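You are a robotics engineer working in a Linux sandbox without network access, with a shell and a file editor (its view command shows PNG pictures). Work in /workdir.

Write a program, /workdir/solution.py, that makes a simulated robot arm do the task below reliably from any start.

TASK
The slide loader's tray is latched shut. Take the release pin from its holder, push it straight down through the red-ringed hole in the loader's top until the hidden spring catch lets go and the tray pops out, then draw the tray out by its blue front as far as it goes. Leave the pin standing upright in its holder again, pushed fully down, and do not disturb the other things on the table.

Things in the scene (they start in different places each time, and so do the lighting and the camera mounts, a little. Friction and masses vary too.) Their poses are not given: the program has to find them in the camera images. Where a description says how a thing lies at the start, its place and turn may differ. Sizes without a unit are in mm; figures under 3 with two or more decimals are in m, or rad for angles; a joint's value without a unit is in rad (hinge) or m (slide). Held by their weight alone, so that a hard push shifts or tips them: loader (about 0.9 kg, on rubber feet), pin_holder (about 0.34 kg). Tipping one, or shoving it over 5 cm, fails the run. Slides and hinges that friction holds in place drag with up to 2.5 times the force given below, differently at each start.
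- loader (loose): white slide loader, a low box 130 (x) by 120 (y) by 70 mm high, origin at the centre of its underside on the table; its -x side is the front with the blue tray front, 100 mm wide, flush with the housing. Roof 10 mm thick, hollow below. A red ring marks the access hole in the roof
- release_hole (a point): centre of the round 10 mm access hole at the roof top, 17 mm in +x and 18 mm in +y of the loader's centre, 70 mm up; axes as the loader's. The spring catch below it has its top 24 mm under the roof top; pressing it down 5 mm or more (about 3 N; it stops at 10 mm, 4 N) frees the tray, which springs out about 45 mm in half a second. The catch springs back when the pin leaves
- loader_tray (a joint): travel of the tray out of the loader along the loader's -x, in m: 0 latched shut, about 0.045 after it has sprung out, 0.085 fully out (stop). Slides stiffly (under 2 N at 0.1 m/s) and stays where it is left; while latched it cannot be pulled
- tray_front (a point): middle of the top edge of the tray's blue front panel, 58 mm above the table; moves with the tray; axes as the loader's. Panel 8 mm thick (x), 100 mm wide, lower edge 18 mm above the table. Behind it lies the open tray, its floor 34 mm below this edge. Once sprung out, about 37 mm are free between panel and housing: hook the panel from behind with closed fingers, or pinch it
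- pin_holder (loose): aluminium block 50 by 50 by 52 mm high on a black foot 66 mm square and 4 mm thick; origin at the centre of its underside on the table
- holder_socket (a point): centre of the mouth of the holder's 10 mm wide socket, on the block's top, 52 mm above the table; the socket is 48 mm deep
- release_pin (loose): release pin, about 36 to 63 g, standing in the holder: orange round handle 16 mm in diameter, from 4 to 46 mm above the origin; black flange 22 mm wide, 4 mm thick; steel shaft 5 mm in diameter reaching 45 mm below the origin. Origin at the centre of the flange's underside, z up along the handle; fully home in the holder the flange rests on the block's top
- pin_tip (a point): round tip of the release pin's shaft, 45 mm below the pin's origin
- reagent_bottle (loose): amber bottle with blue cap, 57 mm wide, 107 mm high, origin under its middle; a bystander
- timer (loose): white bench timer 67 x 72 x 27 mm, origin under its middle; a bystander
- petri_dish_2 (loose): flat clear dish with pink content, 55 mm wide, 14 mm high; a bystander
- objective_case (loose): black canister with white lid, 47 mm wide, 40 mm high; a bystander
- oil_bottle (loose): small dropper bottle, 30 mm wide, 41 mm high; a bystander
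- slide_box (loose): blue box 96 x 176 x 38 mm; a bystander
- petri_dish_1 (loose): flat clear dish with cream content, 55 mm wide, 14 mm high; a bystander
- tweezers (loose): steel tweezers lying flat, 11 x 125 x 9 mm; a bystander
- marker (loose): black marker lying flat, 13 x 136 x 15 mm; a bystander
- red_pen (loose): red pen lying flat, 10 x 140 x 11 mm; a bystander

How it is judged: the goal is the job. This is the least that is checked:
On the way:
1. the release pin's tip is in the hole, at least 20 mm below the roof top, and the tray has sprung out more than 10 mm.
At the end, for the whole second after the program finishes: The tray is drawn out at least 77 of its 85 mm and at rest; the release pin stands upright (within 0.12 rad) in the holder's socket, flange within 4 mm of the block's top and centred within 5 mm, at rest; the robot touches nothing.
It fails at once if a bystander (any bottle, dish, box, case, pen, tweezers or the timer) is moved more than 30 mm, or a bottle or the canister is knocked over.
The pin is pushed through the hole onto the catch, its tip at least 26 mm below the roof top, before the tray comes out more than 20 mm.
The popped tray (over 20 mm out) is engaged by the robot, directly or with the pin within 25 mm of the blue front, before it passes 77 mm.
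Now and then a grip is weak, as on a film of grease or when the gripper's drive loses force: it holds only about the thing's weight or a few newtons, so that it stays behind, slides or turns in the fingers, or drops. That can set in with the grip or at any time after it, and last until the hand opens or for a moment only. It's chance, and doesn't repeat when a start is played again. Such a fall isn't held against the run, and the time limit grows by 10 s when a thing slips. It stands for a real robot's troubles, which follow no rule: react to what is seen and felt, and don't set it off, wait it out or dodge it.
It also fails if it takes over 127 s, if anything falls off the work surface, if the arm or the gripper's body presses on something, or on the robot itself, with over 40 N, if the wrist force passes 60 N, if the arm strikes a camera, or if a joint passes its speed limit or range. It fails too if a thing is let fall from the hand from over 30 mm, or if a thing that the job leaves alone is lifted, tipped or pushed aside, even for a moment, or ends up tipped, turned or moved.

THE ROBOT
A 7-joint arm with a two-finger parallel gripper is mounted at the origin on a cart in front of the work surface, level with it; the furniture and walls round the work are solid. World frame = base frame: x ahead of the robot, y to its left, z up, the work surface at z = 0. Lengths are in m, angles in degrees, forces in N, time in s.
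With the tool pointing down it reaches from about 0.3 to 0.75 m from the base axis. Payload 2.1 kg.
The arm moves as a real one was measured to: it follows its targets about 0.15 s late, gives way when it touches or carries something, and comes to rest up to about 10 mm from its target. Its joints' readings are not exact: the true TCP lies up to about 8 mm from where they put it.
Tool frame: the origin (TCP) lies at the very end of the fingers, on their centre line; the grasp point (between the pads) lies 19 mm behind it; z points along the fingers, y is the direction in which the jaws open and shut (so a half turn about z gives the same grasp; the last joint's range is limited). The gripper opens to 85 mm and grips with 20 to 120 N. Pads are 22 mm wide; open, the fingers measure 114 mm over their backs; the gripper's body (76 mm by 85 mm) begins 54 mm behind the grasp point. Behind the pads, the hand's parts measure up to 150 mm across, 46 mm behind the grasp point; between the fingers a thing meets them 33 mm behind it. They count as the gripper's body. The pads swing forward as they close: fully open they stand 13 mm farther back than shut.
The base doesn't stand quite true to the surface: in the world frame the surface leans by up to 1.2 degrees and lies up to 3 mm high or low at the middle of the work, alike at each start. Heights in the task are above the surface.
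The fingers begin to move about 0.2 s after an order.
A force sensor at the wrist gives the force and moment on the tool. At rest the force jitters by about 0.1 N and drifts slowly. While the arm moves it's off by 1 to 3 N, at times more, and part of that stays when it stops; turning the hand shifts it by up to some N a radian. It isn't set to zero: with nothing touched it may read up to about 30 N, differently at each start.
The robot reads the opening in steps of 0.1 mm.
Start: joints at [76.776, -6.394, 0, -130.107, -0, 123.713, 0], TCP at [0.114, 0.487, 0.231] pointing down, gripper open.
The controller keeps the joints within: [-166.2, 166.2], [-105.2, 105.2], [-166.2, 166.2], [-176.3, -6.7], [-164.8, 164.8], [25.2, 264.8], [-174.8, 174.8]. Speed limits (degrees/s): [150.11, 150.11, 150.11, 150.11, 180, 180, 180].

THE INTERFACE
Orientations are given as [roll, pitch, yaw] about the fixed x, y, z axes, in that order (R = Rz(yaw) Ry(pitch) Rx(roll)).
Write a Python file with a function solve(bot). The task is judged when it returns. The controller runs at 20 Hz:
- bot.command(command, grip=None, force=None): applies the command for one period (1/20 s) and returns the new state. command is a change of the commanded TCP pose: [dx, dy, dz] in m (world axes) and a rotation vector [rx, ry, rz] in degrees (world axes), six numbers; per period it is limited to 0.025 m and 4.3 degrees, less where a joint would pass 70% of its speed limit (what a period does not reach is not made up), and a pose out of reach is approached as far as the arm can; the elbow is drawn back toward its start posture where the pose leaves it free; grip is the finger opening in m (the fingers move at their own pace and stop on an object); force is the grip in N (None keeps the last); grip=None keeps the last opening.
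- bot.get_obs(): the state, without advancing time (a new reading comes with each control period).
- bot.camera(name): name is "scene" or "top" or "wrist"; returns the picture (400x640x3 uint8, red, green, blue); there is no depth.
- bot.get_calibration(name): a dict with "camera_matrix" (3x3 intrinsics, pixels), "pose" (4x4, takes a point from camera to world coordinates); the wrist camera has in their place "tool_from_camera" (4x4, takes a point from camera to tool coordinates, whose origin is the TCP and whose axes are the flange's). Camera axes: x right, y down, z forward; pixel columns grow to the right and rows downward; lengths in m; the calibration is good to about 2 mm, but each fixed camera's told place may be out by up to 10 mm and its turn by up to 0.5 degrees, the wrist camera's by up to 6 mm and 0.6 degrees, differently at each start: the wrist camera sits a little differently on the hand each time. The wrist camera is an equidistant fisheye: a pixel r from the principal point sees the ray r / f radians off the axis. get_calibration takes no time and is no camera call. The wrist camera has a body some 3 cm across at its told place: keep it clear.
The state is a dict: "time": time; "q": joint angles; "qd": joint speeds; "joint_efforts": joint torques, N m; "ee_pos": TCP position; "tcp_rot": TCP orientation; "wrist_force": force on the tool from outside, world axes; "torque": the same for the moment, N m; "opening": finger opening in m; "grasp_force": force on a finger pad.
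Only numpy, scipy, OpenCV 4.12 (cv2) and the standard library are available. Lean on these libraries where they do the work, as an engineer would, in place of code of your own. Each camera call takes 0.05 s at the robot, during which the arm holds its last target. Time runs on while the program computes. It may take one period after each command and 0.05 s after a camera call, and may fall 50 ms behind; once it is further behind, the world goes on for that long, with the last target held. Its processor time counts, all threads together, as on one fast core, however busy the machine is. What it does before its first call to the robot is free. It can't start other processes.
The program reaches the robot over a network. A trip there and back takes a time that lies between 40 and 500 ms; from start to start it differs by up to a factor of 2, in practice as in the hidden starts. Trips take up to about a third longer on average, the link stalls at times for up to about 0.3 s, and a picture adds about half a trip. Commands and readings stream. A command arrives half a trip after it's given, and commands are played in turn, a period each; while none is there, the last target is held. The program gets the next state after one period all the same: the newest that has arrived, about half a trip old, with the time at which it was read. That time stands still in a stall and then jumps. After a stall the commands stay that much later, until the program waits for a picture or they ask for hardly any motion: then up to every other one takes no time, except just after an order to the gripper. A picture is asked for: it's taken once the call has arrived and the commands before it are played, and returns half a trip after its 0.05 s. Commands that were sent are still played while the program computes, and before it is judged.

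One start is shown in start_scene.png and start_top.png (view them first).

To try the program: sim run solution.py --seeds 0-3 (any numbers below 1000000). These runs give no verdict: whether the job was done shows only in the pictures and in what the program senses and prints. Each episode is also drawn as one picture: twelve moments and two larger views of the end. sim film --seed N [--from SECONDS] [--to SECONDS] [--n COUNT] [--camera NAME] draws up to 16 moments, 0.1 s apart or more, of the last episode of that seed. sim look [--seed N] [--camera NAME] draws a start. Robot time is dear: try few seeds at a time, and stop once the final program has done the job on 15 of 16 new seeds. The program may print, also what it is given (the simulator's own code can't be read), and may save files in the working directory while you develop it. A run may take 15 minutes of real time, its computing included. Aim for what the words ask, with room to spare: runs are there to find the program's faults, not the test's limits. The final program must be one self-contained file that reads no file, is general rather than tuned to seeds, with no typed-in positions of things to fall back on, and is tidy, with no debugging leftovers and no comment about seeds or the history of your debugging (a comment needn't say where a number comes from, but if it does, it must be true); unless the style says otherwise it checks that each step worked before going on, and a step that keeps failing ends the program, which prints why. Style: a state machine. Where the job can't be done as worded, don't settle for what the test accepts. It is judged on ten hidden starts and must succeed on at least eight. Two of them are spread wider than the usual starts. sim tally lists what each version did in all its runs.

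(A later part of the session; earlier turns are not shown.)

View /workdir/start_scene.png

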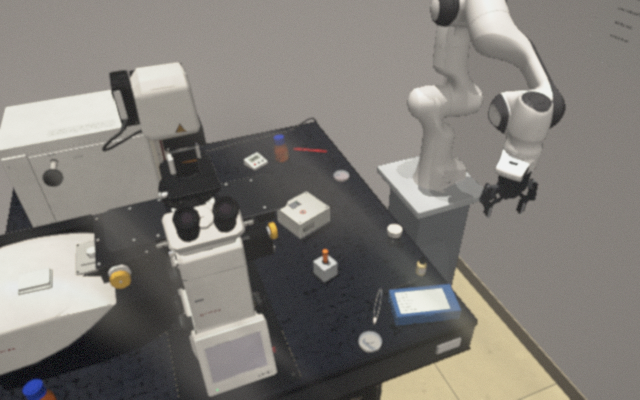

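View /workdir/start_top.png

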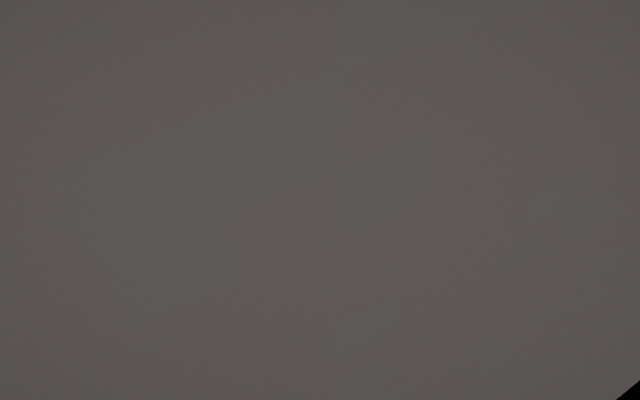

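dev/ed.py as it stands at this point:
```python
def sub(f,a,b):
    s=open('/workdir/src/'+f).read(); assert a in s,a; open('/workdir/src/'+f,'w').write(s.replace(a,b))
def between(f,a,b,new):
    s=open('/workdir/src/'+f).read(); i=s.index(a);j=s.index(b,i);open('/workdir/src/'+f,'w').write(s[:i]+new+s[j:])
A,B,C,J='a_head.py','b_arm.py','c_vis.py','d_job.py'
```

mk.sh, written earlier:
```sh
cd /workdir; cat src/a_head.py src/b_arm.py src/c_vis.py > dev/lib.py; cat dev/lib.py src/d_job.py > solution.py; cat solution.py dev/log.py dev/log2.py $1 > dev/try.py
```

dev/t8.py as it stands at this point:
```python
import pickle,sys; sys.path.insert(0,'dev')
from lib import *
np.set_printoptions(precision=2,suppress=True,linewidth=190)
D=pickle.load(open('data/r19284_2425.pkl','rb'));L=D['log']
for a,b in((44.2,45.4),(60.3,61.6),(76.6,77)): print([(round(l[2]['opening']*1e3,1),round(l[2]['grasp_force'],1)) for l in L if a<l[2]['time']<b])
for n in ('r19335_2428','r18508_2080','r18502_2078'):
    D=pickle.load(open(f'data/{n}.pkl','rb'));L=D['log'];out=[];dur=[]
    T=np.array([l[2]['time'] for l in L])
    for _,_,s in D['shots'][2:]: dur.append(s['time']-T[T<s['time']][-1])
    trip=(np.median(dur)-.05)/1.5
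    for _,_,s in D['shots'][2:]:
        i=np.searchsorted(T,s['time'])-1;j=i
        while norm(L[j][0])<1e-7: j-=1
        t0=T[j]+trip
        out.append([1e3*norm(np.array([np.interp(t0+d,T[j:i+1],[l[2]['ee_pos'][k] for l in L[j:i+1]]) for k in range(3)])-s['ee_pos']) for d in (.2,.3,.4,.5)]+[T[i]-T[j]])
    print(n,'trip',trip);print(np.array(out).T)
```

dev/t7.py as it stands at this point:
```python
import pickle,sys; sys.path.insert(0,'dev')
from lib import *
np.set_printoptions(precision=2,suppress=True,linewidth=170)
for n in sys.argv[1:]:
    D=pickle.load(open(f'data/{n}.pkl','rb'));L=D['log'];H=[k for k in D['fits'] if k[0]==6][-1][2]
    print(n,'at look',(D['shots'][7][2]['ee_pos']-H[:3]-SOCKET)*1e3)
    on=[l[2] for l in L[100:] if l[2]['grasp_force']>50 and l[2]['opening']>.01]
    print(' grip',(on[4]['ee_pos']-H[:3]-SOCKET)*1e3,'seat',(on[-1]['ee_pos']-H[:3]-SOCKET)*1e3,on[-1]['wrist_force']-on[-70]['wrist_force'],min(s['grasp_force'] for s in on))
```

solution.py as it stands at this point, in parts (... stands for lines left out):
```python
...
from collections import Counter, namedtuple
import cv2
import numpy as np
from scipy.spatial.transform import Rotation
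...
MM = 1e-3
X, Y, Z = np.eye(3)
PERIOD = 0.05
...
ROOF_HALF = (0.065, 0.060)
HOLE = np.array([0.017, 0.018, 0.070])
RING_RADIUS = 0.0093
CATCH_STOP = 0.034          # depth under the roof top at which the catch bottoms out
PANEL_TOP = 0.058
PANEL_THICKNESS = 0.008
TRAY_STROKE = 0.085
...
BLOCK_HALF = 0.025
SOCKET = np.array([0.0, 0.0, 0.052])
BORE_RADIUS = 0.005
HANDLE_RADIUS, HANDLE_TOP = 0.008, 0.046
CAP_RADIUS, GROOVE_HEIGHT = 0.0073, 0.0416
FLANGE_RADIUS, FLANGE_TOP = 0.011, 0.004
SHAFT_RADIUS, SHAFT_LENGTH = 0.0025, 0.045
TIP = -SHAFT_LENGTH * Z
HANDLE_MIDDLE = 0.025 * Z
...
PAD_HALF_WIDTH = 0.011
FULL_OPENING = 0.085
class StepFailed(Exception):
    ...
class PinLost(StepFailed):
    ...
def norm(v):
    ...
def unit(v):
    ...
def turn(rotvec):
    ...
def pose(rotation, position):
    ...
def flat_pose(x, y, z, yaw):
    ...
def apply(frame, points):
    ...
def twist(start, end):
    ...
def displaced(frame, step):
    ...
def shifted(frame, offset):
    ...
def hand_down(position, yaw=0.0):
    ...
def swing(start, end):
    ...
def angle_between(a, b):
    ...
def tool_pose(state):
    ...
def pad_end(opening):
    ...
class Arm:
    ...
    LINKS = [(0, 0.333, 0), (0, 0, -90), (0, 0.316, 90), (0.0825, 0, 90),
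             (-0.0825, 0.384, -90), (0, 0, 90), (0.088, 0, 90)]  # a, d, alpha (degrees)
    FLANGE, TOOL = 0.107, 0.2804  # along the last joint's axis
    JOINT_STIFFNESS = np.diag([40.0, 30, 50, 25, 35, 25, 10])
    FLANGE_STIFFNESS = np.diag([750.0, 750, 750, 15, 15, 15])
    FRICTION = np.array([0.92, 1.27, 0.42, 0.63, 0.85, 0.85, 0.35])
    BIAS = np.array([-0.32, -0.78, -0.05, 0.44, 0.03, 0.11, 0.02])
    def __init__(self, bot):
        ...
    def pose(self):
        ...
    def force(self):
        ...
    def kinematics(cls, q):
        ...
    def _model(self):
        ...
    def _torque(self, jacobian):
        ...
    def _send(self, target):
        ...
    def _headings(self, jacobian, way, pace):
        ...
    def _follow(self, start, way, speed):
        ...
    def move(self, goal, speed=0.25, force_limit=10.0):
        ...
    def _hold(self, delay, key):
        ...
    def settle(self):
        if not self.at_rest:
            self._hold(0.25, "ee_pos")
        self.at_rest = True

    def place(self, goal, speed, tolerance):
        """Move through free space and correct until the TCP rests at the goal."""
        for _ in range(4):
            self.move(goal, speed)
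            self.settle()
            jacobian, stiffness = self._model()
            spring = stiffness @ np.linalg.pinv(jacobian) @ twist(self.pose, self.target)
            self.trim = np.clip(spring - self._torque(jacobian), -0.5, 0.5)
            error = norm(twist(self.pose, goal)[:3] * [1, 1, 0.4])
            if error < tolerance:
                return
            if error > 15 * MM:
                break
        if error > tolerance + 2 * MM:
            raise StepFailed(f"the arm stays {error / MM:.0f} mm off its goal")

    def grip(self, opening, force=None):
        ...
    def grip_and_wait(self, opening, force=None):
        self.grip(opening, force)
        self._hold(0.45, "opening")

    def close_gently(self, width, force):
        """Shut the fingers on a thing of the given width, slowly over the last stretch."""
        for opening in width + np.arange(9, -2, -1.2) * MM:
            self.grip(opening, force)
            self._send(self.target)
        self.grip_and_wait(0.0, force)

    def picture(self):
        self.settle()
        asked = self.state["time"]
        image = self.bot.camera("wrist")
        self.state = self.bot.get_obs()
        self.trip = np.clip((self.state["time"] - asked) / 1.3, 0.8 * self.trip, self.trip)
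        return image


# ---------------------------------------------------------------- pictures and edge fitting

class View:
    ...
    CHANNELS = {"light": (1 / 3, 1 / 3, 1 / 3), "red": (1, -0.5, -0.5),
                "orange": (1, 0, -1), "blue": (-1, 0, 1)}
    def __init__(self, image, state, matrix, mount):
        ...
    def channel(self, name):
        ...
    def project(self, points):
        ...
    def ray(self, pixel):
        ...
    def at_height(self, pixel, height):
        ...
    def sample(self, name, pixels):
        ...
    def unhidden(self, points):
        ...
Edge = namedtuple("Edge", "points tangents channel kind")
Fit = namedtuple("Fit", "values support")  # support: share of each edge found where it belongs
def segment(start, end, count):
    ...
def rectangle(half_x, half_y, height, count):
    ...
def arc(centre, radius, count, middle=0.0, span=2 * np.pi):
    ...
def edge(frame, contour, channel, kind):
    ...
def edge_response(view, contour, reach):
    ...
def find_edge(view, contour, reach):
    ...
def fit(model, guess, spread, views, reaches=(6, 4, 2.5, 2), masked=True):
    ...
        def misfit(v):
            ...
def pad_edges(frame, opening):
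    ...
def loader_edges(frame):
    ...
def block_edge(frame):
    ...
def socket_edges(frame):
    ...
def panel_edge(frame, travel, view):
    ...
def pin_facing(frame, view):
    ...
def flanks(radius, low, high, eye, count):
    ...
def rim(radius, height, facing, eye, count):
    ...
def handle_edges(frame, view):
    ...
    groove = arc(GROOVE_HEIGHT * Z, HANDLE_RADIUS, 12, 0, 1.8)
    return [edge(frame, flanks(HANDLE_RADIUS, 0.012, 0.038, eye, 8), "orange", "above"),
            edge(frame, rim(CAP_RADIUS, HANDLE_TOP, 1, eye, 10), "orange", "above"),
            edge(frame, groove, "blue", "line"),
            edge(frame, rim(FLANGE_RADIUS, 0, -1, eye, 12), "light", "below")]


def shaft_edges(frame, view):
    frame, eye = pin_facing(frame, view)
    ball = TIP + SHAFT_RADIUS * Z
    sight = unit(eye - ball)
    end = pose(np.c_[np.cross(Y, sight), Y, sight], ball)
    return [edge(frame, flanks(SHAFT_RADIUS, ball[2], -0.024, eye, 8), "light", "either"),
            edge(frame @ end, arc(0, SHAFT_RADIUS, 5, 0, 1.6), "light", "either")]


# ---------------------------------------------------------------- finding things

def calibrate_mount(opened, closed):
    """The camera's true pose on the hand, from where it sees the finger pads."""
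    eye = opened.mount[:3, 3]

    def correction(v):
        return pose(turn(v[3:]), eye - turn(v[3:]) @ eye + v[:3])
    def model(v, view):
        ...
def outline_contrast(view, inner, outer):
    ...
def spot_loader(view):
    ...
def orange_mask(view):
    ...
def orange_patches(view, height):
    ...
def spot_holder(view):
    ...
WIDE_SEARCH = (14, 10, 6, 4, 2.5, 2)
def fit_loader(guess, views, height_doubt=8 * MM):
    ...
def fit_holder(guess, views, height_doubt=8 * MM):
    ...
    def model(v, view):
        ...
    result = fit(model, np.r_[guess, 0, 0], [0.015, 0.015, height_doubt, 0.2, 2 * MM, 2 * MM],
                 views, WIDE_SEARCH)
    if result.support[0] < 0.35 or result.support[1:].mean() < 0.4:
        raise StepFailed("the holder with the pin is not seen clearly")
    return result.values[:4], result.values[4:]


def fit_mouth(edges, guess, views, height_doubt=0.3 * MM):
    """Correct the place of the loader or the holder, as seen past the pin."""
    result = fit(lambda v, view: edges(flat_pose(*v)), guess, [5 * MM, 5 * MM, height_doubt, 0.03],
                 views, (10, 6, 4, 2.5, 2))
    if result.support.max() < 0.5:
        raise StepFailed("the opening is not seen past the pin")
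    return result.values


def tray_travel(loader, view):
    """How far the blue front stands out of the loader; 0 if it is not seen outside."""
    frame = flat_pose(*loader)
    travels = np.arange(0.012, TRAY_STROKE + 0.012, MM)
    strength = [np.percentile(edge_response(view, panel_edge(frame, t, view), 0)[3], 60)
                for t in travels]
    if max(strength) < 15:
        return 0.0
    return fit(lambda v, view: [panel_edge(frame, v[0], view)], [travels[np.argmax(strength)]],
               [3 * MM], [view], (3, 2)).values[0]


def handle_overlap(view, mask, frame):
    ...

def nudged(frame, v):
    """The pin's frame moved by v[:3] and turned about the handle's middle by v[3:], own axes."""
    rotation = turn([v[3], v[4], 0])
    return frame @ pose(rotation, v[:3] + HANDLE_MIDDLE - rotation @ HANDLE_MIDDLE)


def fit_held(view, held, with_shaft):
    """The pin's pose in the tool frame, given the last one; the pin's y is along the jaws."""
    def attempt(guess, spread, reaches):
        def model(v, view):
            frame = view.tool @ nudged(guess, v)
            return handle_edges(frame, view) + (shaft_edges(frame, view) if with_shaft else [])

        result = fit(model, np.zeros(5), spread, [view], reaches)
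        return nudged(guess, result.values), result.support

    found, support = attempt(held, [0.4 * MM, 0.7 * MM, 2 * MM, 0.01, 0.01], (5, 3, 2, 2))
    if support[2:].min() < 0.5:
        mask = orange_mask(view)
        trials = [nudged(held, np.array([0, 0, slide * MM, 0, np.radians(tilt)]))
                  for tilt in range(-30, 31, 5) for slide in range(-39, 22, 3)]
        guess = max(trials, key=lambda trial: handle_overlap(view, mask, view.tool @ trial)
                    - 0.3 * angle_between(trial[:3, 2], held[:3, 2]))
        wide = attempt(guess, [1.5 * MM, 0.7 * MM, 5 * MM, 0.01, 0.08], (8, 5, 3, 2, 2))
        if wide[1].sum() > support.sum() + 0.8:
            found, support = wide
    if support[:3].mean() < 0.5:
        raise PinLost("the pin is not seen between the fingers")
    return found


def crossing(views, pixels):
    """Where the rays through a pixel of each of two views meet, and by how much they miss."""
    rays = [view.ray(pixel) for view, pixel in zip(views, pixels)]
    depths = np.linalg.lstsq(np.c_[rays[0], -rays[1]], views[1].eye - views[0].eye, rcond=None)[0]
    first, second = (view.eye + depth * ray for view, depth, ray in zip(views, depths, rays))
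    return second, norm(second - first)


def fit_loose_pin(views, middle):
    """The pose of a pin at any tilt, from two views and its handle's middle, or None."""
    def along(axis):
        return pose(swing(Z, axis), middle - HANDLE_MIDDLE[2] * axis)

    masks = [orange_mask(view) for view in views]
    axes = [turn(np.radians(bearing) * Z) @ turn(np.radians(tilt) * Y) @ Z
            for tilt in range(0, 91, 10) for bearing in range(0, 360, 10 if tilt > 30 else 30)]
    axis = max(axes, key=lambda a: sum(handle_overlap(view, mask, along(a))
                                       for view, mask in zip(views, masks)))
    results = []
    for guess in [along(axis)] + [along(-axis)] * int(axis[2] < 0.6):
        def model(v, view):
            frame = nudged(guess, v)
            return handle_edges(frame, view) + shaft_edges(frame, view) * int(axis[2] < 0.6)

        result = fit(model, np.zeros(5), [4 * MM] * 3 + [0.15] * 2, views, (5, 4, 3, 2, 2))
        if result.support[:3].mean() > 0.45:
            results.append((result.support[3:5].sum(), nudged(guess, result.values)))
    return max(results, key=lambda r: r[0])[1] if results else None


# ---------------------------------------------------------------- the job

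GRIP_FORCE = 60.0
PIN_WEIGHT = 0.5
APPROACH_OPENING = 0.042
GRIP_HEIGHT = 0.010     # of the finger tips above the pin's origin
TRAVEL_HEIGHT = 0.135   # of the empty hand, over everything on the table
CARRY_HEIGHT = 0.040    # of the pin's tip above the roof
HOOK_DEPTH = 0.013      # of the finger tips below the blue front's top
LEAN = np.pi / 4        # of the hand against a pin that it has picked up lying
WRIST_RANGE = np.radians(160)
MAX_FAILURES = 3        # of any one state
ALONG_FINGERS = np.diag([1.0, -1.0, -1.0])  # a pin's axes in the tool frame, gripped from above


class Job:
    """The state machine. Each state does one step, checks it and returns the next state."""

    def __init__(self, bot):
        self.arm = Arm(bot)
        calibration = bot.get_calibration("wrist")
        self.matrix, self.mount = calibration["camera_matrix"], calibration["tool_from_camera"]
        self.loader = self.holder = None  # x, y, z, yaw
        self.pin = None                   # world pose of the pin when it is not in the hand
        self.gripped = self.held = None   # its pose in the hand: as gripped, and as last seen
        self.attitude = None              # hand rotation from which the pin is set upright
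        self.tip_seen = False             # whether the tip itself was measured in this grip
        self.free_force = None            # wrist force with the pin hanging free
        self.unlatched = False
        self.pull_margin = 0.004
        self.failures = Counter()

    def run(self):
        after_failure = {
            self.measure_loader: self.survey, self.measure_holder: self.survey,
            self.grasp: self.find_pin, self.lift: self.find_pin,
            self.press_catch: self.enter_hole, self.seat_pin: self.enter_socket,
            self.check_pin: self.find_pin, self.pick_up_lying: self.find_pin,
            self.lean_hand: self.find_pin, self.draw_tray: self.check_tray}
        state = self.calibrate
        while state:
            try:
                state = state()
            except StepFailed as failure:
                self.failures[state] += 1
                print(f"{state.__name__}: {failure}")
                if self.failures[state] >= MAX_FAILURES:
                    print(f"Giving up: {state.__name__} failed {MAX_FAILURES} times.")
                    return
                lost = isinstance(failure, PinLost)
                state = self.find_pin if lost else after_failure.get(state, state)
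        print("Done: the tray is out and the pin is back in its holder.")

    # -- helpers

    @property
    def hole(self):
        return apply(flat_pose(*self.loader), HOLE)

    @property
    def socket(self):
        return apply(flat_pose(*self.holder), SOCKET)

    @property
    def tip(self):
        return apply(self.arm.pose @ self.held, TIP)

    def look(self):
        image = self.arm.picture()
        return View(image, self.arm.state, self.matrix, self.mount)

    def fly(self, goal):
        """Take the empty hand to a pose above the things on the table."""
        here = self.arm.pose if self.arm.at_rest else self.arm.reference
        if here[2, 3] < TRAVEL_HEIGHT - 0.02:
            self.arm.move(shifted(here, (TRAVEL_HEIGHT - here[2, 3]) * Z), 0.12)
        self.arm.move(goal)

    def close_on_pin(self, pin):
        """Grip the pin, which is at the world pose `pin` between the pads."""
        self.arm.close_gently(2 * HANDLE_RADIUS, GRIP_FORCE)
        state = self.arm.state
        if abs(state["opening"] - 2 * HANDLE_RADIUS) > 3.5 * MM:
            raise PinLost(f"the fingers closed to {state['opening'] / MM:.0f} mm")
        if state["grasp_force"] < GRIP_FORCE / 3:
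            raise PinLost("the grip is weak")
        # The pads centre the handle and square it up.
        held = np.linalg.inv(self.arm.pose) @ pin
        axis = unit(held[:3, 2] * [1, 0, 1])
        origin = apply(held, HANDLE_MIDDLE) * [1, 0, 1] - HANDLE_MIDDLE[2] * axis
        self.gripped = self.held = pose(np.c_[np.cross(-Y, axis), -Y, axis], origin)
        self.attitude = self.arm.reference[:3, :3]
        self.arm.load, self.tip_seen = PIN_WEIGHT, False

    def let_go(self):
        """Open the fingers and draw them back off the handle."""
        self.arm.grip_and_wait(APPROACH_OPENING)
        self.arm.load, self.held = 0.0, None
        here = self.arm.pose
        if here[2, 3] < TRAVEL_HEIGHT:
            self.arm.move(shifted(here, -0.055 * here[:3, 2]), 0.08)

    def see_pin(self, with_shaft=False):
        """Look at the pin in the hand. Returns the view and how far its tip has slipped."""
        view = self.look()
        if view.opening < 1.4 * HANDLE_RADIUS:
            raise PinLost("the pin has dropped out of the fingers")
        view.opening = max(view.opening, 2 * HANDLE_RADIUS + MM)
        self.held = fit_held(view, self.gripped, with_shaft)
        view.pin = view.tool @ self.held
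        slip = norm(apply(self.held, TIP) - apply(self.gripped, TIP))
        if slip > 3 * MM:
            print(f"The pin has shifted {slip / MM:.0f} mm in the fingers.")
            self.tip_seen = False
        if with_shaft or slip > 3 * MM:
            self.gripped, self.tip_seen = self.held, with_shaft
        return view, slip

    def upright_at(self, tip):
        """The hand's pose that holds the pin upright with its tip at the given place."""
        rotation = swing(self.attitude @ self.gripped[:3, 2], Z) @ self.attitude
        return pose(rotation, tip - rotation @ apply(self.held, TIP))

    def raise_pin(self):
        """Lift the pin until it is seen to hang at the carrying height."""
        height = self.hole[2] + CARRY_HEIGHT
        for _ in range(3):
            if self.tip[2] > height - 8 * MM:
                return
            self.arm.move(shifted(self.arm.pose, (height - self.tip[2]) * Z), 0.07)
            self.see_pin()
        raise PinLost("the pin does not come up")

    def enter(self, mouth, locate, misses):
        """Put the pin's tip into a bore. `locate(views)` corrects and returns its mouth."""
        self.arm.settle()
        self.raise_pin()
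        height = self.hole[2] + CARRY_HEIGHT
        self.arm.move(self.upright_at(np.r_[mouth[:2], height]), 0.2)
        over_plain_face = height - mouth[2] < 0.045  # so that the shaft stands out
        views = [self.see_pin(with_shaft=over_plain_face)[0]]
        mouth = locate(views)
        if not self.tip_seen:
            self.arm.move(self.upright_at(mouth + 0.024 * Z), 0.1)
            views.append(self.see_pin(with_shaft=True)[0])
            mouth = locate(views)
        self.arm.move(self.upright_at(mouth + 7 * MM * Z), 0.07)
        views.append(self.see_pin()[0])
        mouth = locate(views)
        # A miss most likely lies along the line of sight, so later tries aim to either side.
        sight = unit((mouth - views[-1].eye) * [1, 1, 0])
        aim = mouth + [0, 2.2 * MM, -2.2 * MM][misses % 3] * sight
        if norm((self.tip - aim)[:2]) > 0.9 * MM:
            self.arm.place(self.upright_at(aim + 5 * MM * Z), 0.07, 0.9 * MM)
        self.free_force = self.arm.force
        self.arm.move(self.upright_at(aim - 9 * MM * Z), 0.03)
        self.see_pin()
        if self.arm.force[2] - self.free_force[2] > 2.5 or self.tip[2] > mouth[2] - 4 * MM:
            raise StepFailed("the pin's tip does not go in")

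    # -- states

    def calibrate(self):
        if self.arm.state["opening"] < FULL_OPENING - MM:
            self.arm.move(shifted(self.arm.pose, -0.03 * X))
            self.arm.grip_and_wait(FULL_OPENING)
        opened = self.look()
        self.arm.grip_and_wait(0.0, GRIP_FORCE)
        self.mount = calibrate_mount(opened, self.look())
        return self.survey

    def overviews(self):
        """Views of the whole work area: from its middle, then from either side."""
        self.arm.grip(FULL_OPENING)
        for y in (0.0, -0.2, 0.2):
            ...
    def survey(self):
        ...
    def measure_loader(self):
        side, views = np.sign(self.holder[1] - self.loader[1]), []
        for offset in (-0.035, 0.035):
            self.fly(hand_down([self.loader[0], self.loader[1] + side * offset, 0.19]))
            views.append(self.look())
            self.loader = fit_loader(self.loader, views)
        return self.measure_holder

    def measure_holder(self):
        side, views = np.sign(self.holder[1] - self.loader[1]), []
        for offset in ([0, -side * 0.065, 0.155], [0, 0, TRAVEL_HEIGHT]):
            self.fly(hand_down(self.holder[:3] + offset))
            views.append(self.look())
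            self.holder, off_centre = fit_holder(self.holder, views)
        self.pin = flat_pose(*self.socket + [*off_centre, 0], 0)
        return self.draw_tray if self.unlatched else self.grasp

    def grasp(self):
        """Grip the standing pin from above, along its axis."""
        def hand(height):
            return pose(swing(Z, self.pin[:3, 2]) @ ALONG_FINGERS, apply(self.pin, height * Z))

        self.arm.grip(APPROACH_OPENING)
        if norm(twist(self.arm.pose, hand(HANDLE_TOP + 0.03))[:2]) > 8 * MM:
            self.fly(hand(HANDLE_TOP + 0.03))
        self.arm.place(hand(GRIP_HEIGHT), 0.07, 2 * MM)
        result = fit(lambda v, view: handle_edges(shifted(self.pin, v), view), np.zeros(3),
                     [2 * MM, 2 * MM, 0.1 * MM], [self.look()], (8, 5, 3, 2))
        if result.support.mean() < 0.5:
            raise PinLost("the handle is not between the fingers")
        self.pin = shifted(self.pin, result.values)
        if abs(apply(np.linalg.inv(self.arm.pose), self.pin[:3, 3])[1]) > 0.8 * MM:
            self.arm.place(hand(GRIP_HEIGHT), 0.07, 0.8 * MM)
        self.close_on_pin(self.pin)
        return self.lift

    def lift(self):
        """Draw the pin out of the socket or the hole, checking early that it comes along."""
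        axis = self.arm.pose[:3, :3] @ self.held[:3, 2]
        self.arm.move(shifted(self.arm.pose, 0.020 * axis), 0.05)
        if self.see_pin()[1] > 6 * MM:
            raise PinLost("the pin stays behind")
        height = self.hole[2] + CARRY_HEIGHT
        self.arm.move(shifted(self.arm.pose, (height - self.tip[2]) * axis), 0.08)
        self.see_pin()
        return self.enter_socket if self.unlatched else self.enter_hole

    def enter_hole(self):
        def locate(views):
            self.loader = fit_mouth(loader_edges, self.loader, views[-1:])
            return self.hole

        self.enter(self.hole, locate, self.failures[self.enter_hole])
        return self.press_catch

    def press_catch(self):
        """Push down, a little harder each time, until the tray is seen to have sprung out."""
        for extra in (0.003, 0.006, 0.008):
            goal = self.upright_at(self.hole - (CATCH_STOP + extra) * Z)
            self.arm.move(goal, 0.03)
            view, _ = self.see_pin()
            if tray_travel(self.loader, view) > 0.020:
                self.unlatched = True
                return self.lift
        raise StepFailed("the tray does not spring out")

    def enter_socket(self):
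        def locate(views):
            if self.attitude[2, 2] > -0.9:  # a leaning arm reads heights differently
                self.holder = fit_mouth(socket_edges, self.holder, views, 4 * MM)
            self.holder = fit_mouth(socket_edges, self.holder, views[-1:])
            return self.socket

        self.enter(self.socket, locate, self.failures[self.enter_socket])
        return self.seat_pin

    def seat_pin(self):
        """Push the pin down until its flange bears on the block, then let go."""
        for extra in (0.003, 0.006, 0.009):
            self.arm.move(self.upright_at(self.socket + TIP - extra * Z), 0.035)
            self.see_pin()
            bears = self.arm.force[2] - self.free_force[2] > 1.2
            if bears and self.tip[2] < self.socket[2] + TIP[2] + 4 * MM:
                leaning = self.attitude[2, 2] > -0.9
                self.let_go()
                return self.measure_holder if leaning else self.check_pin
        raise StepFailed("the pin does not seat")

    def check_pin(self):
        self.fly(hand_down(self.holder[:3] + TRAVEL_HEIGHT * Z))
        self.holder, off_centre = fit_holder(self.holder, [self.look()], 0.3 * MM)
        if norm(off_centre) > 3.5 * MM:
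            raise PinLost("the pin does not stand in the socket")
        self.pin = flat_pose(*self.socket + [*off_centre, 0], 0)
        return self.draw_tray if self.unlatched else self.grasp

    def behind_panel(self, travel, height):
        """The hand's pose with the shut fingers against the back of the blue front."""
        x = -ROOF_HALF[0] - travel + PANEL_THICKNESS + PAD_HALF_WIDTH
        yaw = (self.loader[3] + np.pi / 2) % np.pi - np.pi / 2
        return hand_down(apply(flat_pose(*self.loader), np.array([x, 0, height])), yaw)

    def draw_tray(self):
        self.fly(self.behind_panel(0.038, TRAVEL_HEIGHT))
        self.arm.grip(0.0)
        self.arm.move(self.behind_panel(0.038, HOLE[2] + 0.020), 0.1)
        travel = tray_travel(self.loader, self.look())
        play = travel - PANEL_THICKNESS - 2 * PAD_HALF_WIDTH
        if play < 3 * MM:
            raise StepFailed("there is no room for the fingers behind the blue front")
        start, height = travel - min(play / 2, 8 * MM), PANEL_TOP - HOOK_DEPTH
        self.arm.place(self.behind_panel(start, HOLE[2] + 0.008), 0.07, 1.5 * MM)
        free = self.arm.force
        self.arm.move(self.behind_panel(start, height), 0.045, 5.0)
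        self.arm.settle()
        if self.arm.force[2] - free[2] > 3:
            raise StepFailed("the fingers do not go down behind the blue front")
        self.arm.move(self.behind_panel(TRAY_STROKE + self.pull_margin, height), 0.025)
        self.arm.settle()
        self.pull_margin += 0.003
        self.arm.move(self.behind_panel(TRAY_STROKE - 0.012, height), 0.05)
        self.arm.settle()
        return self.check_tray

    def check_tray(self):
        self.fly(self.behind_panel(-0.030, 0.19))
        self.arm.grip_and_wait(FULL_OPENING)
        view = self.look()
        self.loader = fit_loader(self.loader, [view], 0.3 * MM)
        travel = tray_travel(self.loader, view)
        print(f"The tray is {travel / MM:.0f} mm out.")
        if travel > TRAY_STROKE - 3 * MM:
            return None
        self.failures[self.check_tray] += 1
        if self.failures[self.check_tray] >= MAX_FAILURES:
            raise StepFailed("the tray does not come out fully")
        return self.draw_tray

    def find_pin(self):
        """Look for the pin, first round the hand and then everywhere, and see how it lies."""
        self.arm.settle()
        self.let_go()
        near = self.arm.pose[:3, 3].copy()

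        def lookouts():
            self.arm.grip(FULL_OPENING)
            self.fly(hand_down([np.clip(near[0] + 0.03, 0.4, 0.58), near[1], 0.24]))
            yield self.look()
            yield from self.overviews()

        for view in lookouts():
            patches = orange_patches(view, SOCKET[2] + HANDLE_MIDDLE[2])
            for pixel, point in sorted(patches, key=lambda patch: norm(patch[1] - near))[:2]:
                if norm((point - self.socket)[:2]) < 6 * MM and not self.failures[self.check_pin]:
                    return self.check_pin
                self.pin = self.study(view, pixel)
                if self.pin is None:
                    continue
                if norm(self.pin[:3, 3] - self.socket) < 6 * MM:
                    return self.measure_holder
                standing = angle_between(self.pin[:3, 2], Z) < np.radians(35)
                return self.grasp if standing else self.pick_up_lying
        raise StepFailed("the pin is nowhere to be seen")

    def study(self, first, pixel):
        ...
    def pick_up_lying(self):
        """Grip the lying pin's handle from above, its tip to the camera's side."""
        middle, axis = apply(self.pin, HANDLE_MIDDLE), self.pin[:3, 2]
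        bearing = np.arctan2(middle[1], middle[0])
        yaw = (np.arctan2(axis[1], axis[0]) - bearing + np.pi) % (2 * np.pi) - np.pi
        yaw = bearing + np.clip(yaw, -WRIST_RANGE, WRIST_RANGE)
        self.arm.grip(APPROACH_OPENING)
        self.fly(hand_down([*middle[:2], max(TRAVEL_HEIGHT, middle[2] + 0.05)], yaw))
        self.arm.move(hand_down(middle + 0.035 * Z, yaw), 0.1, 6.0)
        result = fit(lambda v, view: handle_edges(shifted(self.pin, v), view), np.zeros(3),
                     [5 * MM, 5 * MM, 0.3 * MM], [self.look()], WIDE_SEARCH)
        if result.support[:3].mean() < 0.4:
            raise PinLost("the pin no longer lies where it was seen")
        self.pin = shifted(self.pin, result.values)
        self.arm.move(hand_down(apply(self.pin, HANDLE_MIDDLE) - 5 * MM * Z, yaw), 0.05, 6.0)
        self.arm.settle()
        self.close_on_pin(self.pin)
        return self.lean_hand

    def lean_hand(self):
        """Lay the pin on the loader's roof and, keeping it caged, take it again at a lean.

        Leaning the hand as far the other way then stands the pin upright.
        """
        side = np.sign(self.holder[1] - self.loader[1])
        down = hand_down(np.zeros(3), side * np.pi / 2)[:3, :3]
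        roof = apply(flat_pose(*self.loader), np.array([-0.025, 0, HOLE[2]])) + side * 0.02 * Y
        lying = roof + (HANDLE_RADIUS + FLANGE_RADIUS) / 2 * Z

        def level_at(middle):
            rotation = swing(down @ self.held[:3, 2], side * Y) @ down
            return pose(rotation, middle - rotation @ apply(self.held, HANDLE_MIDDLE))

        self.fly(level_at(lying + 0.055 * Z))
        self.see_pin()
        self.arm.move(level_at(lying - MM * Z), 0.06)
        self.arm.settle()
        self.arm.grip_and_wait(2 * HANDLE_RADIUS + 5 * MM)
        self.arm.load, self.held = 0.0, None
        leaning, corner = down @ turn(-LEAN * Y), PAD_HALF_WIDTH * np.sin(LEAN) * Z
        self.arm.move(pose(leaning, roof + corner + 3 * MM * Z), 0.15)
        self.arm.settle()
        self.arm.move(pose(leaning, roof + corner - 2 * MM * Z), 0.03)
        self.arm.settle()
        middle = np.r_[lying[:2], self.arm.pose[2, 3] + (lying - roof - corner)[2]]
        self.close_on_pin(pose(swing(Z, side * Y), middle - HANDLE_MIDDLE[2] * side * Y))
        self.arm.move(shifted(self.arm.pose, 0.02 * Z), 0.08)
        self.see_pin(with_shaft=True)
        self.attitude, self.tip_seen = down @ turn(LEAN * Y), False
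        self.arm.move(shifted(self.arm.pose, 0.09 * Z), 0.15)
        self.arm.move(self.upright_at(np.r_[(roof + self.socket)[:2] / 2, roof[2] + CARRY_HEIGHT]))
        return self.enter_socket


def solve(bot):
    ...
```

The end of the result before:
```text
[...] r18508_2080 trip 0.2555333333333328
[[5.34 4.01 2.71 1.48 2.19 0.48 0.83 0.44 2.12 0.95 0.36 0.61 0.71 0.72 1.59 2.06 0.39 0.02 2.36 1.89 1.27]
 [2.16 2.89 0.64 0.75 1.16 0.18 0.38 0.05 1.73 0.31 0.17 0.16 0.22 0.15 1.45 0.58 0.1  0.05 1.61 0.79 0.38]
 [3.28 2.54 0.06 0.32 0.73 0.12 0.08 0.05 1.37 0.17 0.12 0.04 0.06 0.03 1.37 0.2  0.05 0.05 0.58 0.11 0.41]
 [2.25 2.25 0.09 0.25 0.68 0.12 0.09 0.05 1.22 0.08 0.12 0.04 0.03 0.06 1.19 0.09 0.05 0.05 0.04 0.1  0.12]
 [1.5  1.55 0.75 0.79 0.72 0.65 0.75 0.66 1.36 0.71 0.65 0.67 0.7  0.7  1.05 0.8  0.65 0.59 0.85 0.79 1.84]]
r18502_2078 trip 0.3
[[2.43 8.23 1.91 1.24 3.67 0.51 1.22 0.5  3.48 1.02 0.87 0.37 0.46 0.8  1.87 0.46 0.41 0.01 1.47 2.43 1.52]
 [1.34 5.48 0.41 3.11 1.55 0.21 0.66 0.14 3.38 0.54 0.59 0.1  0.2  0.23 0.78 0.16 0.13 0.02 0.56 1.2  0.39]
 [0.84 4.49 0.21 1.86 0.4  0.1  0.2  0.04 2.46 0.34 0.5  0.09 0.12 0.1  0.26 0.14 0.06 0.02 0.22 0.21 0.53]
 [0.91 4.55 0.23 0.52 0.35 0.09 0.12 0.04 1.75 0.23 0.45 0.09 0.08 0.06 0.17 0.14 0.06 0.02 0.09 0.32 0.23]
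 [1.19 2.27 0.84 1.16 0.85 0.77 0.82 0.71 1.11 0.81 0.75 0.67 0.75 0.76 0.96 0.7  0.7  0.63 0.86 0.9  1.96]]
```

```bash
cd /workdir; PYTHONPATH=dev python3 - <<'E'
from ed import *
# arm
between(B,"    def picture(self):","        asked =",'''    def picture(self):
        """A wrist picture. It is taken once all commands are played, so a short pause will do."""
        if not self.at_rest:
            for _ in range(7):
                self._send(self.target)
            self.at_rest = True
''')
sub(B,'''        if not self.at_rest:
            self._hold(0.25, "ee_pos")''','''        if not self.at_rest:
            self._hold(0.25, "ee_pos")''')
sub(B,'self._hold(0.45, "opening")','self._hold(0.35, "opening")')
# vision
between(C,"def shaft_edges","# ---------------------------------------------------------------- finding",'''def shaft_edges(frame, view):
    """The shaft's two flanks and its round tip."""
    frame, eye = pin_facing(frame, view)
    ball = TIP + SHAFT_RADIUS * Z
    sight = unit(eye - ball)
    end = pose(np.c_[np.cross(Y, sight), Y, sight], ball)
    sides = zip(*(np.split(part, 2) for part in flanks(SHAFT_RADIUS, ball[2], -0.024, eye, 8)))
    return [*(edge(frame, side, "light", "either") for side in sides),
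            edge(frame @ end, arc(0, SHAFT_RADIUS, 5, 0, 1.6), "light", "either")]


''')
between(C,"def fit_mouth","def tray_travel",'''def fit_mouth(edges, guess, views, height_doubt=0.3 * MM):
    """Correct the place of the loader or the holder, as seen past the pin."""
    result = fit(lambda v, view: edges(flat_pose(*v)), guess, [8 * MM, 8 * MM, height_doubt, 0.04],
                 views, WIDE_SEARCH)
    if result.support.max() < 0.5:
        raise StepFailed("the opening is not seen past the pin")
    return result.values


''')
between(C,"def fit_held","def crossing",'''def shaft_contrast(view, frame):
    """How clearly both flanks of the shaft show, both darker or both brighter than beyond."""
    drops = [edge_response(view, side._replace(kind="above"), 0)[3].mean()
             for side in shaft_edges(frame, view)[:2]]
    return abs(drops[0] + drops[1]) - abs(drops[0] - drops[1])


def fit_held(view, held, with_shaft, trusted):
    """The pin's pose in the tool frame, given the last one; the pin's y is along the jaws."""
    def attempt(guess, spread, reaches):
        def model(v, view):
            frame = view.tool @ nudged(guess, v)
            return handle_edges(frame, view) + (shaft_edges(frame, view) if with_shaft else [])

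        result = fit(model, np.zeros(5), spread, [view], reaches)
        return nudged(guess, result.values), result.support

    found, support = attempt(held, [0.4 * MM, 0.7 * MM, 2 * MM, 0.01, 0.01], (5, 3, 2, 2))
    if not trusted or support[2:].min() < 0.5:
        mask = orange_mask(view)
        trials = [nudged(held, np.array([0, 0, slide * MM, 0, np.radians(tilt)]))
                  for tilt in range(-30, 31, 5) for slide in range(-39, 22, 3)]
        guess = max(trials, key=lambda trial: handle_overlap(view, mask, view.tool @ trial)
                    - 0.3 * angle_between(trial[:3, 2], held[:3, 2]))
        if with_shaft:
            trials = [nudged(guess, np.array([0, 0, 0, skew, 0])) for skew in np.arange(-15, 16) / 100]
            guess = max(trials, key=lambda trial: shaft_contrast(view, view.tool @ trial))
        wide = attempt(guess, [1.5 * MM, 1.0 * MM, 5 * MM, 0.04, 0.08], (8, 5, 3, 2, 2))
        if wide[1].sum() > support.sum() + (0.8 if trusted else -0.2):
            found, support = wide
    if support[:3].mean() < 0.5:
        raise StepFailed("the pin is not seen between the fingers")
    return found


''')
sub(C,"for tilt in range(0, 91, 10) for bearing","for tilt in (0, 10, 20, 30, 55, 90) for bearing")
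sub(C,"[4 * MM] * 3 + [0.15] * 2, views","[4 * MM] * 3 + [0.08] * 2, views")
sub(C,'''    results = []
    for guess in [along(axis)] + [along(-axis)] * int(axis[2] < 0.6):''','''    lying = axis[2] < 0.6  # then the shaft shows, and tells which end is which
    results = []
    for guess in [along(axis), along(-axis)] if lying else [along(axis)]:''')
sub(C,"shaft_edges(frame, view) * int(axis[2] < 0.6)","(shaft_edges(frame, view) if lying else [])")
sub(C,"result.support[3:5].sum()","result.support[3:6].sum()")
# job
sub(J,"        self.unlatched = False\n","        self.saved_places = None          # loader and holder, kept while the hand leans\n        self.unlatched = False\n")
sub(J,"self.grasp: self.find_pin, self.lift: self.find_pin,","self.grasp: self.find_pin, self.lift: self.find_pin,")
sub(J,"            self.lean_hand: self.find_pin, self.draw_tray","            self.draw_tray")
between(J,"    def look(self)","    def fly",'''    @property
    def leaning(self):
        return self.saved_places is not None

    @property
    def grip_is_weak(self):
        return self.arm.state["grasp_force"] < GRIP_FORCE / 3

    def look(self, settled=False):
        if settled:
            self.arm.settle()
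        image = self.arm.picture()
        return View(image, self.arm.state, self.matrix, self.mount)

''')
between(J,"        self.arm.close_gently(2","        # The pads centre",'''        for _ in range(4):
            self.arm.close_gently(2 * HANDLE_RADIUS, GRIP_FORCE)
            opening = self.arm.state["opening"]
            if not EMPTY_OPENING < opening < 2 * HANDLE_RADIUS + 2 * MM:
                raise PinLost(f"the fingers closed to {opening / MM:.0f} mm")
            if not self.grip_is_weak:
                break
            print("The grip feels weak; gripping again.")
            self.arm.grip_and_wait(2 * HANDLE_RADIUS + 10 * MM)
        else:
            raise PinLost("the grip stays weak")
''')
sub(J,"GRIP_HEIGHT = 0.010 ","EMPTY_OPENING = 0.011   # below this the handle cannot be between the pads\nGRIP_HEIGHT = 0.010 ")
sub(J,'''        self.arm.load, self.held = 0.0, None
        here = self.arm.pose
''','''        self.arm.load, self.held = 0.0, None
        if self.leaning:
            (self.loader, self.holder), self.saved_places = self.saved_places, None
        here = self.arm.pose
''')
sub(J,"view.opening < 1.4 * HANDLE_RADIUS","view.opening < EMPTY_OPENING")
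sub(J,"        self.held = fit_held(view, self.gripped, with_shaft)\n","        trusted = self.tip_seen or not (with_shaft and self.leaning)\n        self.held = fit_held(view, self.gripped, with_shaft, trusted)\n")
between(J,"    def raise_pin","    # -- states",'''    def raise_pin(self):
        """Lift the pin until it is seen to hang at the carrying height."""
        height = self.hole[2] + CARRY_HEIGHT
        for _ in range(3):
            self.see_pin()
            if self.tip[2] > height - 8 * MM:
                return
            self.arm.move(shifted(self.arm.pose, (height - self.tip[2]) * Z), 0.07)
        raise PinLost("the pin does not come up")

    def enter(self, place, edges, mouth_at, misses):
        """Put the pin's tip into the bore at `mouth_at` of the thing at `place`.

        The place is corrected on the way, from where the thing's `edges` are seen.
        """
        views = []

        def sight_mouth(with_shaft):
            views.append(self.see_pin(with_shaft)[0])
            if self.leaning:  # a leaning arm reads heights differently
                place[:] = fit_mouth(edges, place, views, 4 * MM)
            place[:] = fit_mouth(edges, place, views[-1:])
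            return apply(flat_pose(*place), mouth_at)

        self.raise_pin()
        above = np.r_[apply(flat_pose(*place), mouth_at)[:2], self.hole[2] + CARRY_HEIGHT]
        if norm(self.tip - above) > 0.01:
            self.arm.move(self.upright_at(above), 0.2)
        # The shaft is measured where it shows against the plain face round the bore.
        mouth = sight_mouth(with_shaft=mouth_at is HOLE)
        if not self.tip_seen:
            self.arm.move(self.upright_at(mouth + 0.024 * Z), 0.1)
            mouth = sight_mouth(with_shaft=True)
        self.arm.move(self.upright_at(mouth + 8 * MM * Z), 0.07)
        mouth = sight_mouth(with_shaft=False)
        # A miss most likely lies along the line of sight, so later tries aim to either side.
        sight = unit((mouth - views[-1].eye) * [1, 1, 0])
        aim = mouth + [0, 2.2 * MM, -2.2 * MM][misses % 3] * sight
        if norm((self.tip - aim)[:2]) > 0.9 * MM:
            self.arm.place(self.upright_at(aim + 5 * MM * Z), 0.07, 0.9 * MM)
        self.free_force = self.arm.force
        self.arm.move(self.upright_at(aim - 9 * MM * Z), 0.03)
        self.see_pin()
        if self.arm.force[2] - self.free_force[2] > 2.5 or self.tip[2] > mouth[2] - 4 * MM:
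            raise StepFailed("the pin's tip does not go in")

''')
sub(J,"views.append(self.look())","views.append(self.look(settled=True))")
sub(J,'''        self.pin = flat_pose(*self.socket + [*off_centre, 0], 0)
        return self.draw_tray if self.unlatched else self.grasp

    def grasp''','''        self.pin = flat_pose(*self.socket + [*off_centre, 0], 0)
        return self.draw_tray if self.unlatched else self.grasp

    def grasp''')
sub(J,"self.arm.place(hand(GRIP_HEIGHT), 0.07, 2 * MM)","self.arm.move(hand(GRIP_HEIGHT + MM), 0.07, 6.0)")
sub(J,"if abs(apply(np.linalg.inv(self.arm.pose), self.pin[:3, 3])[1]) > 0.8 * MM:","if norm(twist(self.arm.pose, hand(GRIP_HEIGHT))[:3] * [0.4, 1, 0.4]) > MM:")
between(J,"    def lift(self)","    def press_catch",'''    def lift(self):
        """Draw the pin out of the socket or the hole, checking early that it comes along."""
        axis = self.arm.pose[:3, :3] @ self.held[:3, 2]
        self.arm.move(shifted(self.arm.pose, 0.018 * axis), 0.05)
        if self.see_pin()[1] > 8 * MM or self.grip_is_weak:
            raise PinLost("the grip gives way as the pin is drawn out")
        height = self.hole[2] + CARRY_HEIGHT
        self.arm.move(shifted(self.arm.pose, (height - self.tip[2]) * axis), 0.08)
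        return self.enter_socket if self.unlatched else self.enter_hole

    def enter_hole(self):
        self.enter(self.loader, loader_edges, HOLE, self.failures[self.enter_hole])
        return self.press_catch

''')
sub(J,'''            view, _ = self.see_pin()
            if tray_travel''','''            self.arm.settle()
            view, _ = self.see_pin()
            if tray_travel''')
between(J,"    def enter_socket","    def seat_pin",'''    def enter_socket(self):
        self.enter(self.holder, socket_edges, SOCKET, self.failures[self.enter_socket])
        return self.seat_pin

''')
sub(J,'''                leaning = self.attitude[2, 2] > -0.9
                self.let_go()
                return self.measure_holder if leaning else self.check_pin''','''                self.let_go()
                return self.check_pin''')
between(J,"    def draw_tray","        view = self.look()\n        self.loader = fit_loader",'''    def draw_tray(self):
        """Hook the blue front from behind with the shut fingers and pull it to its stop."""
        self.fly(self.behind_panel(0.038, TRAVEL_HEIGHT))
        self.arm.grip(0.0)
        self.arm.move(self.behind_panel(0.038, HOLE[2] + 0.018), 0.1)
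        travel = tray_travel(self.loader, self.look())
        play = travel - PANEL_THICKNESS - 2 * PAD_HALF_WIDTH
        if play < 3 * MM or self.arm.state["opening"] > 2 * MM:
            raise StepFailed("there is no room for the fingers behind the blue front")
        start, height = travel - min(play / 2, 8 * MM), PANEL_TOP - HOOK_DEPTH
        above = self.behind_panel(start, HOLE[2] + 0.010)
        if norm(twist(self.arm.pose, above)[:2]) > min(play / 4, 3 * MM):
            self.arm.place(above, 0.07, 1.5 * MM)
        free = self.arm.force
        self.arm.move(self.behind_panel(start, height), 0.045, 5.0)
        self.arm.settle()
        if self.arm.force[2] - free[2] > 3:
            raise StepFailed("the fingers do not go down behind the blue front")
        self.arm.move(self.behind_panel(TRAY_STROKE + self.pull_margin, height), 0.025)
        self.arm.settle()
        self.pull_margin += 0.003
        self.arm.move(self.behind_panel(TRAY_STROKE - 0.014, height), 0.03)
        return self.check_tray

    def check_tray(self):
        self.fly(self.behind_panel(-0.030, 0.19))
        self.arm.grip_and_wait(FULL_OPENING)
''')
sub(J,"            view = self.look()\n            matches","            view = self.look(settled=True)\n            matches")
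between(J,"        result = fit(lambda v, view: handle_edges(shifted(self.pin, v), view), np.zeros(3),\n                     [5 * MM","        self.arm.move(hand_down(apply(self.pin, HANDLE",'''        result = fit(lambda v, view: handle_edges(shifted(self.pin, v), view)[:3], np.zeros(3),
                     [5 * MM, 5 * MM, 0.3 * MM], [self.look()], WIDE_SEARCH)
        if result.support.mean() < 0.4:
            raise PinLost("the pin no longer lies where it was seen")
        self.pin = shifted(self.pin, result.values)
''')
sub(J,'''        side = np.sign(self.holder[1] - self.loader[1])
        down =''','''        if self.held is None:
            raise PinLost("the pin was let go")
        side = np.sign(self.holder[1] - self.loader[1])
        down =''')
between(J,"        self.arm.grip_and_wait(2 * HANDLE_RADIUS + 5 * MM)","\n\ndef solve",'''        self.arm.grip_and_wait(2 * HANDLE_RADIUS + 5 * MM)
        self.arm.load, self.held = 0.0, None
        # The pads' lower corners end up resting on the roof, which fixes the pin's height in them.
        aslant, corner = down @ turn(-LEAN * Y), PAD_HALF_WIDTH * np.sin(LEAN) * Z
        self.arm.move(pose(aslant, roof + corner + 3 * MM * Z), 0.2)
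        self.arm.move(pose(aslant, roof + corner - 2 * MM * Z), 0.03)
        self.arm.settle()
        middle = np.r_[lying[:2], self.arm.pose[2, 3] + (lying - roof - corner)[2]]
        self.close_on_pin(pose(swing(Z, side * Y), middle - HANDLE_MIDDLE[2] * side * Y))
        self.saved_places = self.saved_places or (self.loader.copy(), self.holder.copy())
        self.attitude = down @ turn(LEAN * Y)
        self.arm.move(shifted(self.arm.pose, 0.08 * Z), 0.12)
        self.arm.move(self.upright_at(self.hole + (CARRY_HEIGHT + 0.005) * Z))
        return self.enter_socket if self.unlatched else self.enter_hole
''')
E
sed -i 's/x=f.L{self.loader\*1e3}./&/' dev/log2.py; sh mk.sh
cat > dev/t9.py <<'E'
import pickle,sys,time; sys.path.insert(0,'dev')
import lib
from lib import *
np.set_printoptions(precision=2,suppress=True,linewidth=170)
_f=lib.fit
def f(*a,**k):
    r=_f(*a,**k);print('    ',r.values*1e3,r.support);return r
lib.fit=f
D=pickle.load(open('data/r19335_2428.pkl','rb'));K=D['cal']['camera_matrix'];M=D['fits'][-1][4]
V=[View(im,s,K,M) for n,im,s in D['shots']]
a=np.array([1,0,-1])/2**.5;held=pose(np.c_[np.cross(-Y,a),-Y,a],np.array([-1,0,-1.5])*MM-.025*a)
print(apply(held,TIP)*1e3)
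for i in (16,17,18,19):
    V[i].opening=.017;h=fit_held(V[i],held,True,False);print(i,apply(h,TIP)*1e3,h[:3,2])
for n,ii in (('r19335_2428',(12,)),('r19284_2425',(12,16,20))):
  D=pickle.load(open(f'data/{n}.pkl','rb'));M=D['fits'][-1][4];V=[View(im,s,K,M) for n,im,s in D['shots']]
  for i in ii:
    c=V[i+1].tool[:3,3]*[1,1,0];px=[min(orange_patches(v,.01),key=lambda p:norm(p[1]-c))[0] for v in V[i:i+2]];m,miss=crossing(V[i:i+2],px)
    P=fit_loose_pin(V[i:i+2],m);print(apply(P,HANDLE_MIDDLE)*1e3,P[:3,2],m*1e3)
E
python3 dev/t9.py
```

```text
[-50.5   0.   48. ]
     [ 0.02 -0.15  1.8  -3.57  0.59] [0.22 0.   1.   0.75 0.5  0.25 0.  ]
     [  0.53   0.88   1.43 -26.    11.59] [0.78 0.   1.   0.58 0.75 0.   0.  ]
16 [-49.66   1.63  46.76] [ 0.71 -0.04 -0.7 ]
     [  0.01  -0.64   1.74 -11.82   2.08] [0.11 0.   1.   0.83 0.88 0.12 0.2 ]
     [ 1.26  0.24  0.47  4.42 65.9 ] [0.67 0.   1.   0.5  0.88 1.   1.  ]
17 [-52.12   7.76  44.88] [ 0.75 -0.12 -0.65]
     [-0.02 -0.52  1.59 -7.55  2.29] [0.11 0.   1.   0.83 0.62 0.   0.  ]
     [ 1.99  0.09  0.35 -4.21 73.53] [0.56 0.2  1.   0.92 1.   1.   1.  ]
18 [-52.03   7.82  45.08] [ 0.75 -0.11 -0.65]
     [ 0.02 -0.45  1.66 -4.92  0.23] [0.11 0.   1.   0.83 0.38 0.   0.  ]
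     [ 1.8  -0.    0.52  6.65 60.48] [0.56 0.   1.   1.   1.   0.88 1.  ]
19 [-51.45   7.84  45.51] [ 0.74 -0.11 -0.66]
     [ -0.23   0.38  -0.82 -19.57 -17.35] [1.  0.6 0.  0.  0.  0.  0. ]
     [ -1.24   1.48  -1.18 -36.86 -72.27] [1.   0.1  1.   0.33 1.   1.   0.6 ]
[503.76 -16.93  17.04] [ 0.39 -0.76 -0.52] [503.99 -16.65  14.81]
     [  0.5    3.23  -1.17 131.54 -11.4 ] [1.   0.7  0.   0.58 0.   0.   0.  ]
     [  -0.55    1.84   -1.57 -177.09  -54.5 ] [1.  0.5 1.  0.  1.  1.  0.6]
[513.96  79.16  16.07] [ 0.14 -0.9  -0.41] [514.22  79.01  13.6 ]
     [  0.19   1.25  -1.19  -6.16 -20.61] [1. 1. 0. 0. 0. 0. 0.]
     [ -0.45   1.04  -0.3  -59.02  24.35] [1.   1.   0.58 0.33 1.   1.   1.  ]
[513.83  78.77  17.97] [ 0.18 -0.83 -0.53] [514.02  79.19  16.9 ]
     [ 0.11  2.45 -1.23 56.14  1.43] [1.  0.2 1.  0.  0.  0.  0. ]
     [ 1.09 -2.7   0.01 68.83 33.15] [1.   1.   1.   0.58 1.   1.   1.  ]
[514.99  79.21  13.39] [ 0.19 -0.98 -0.07] [514.4   79.11  16.23]
```

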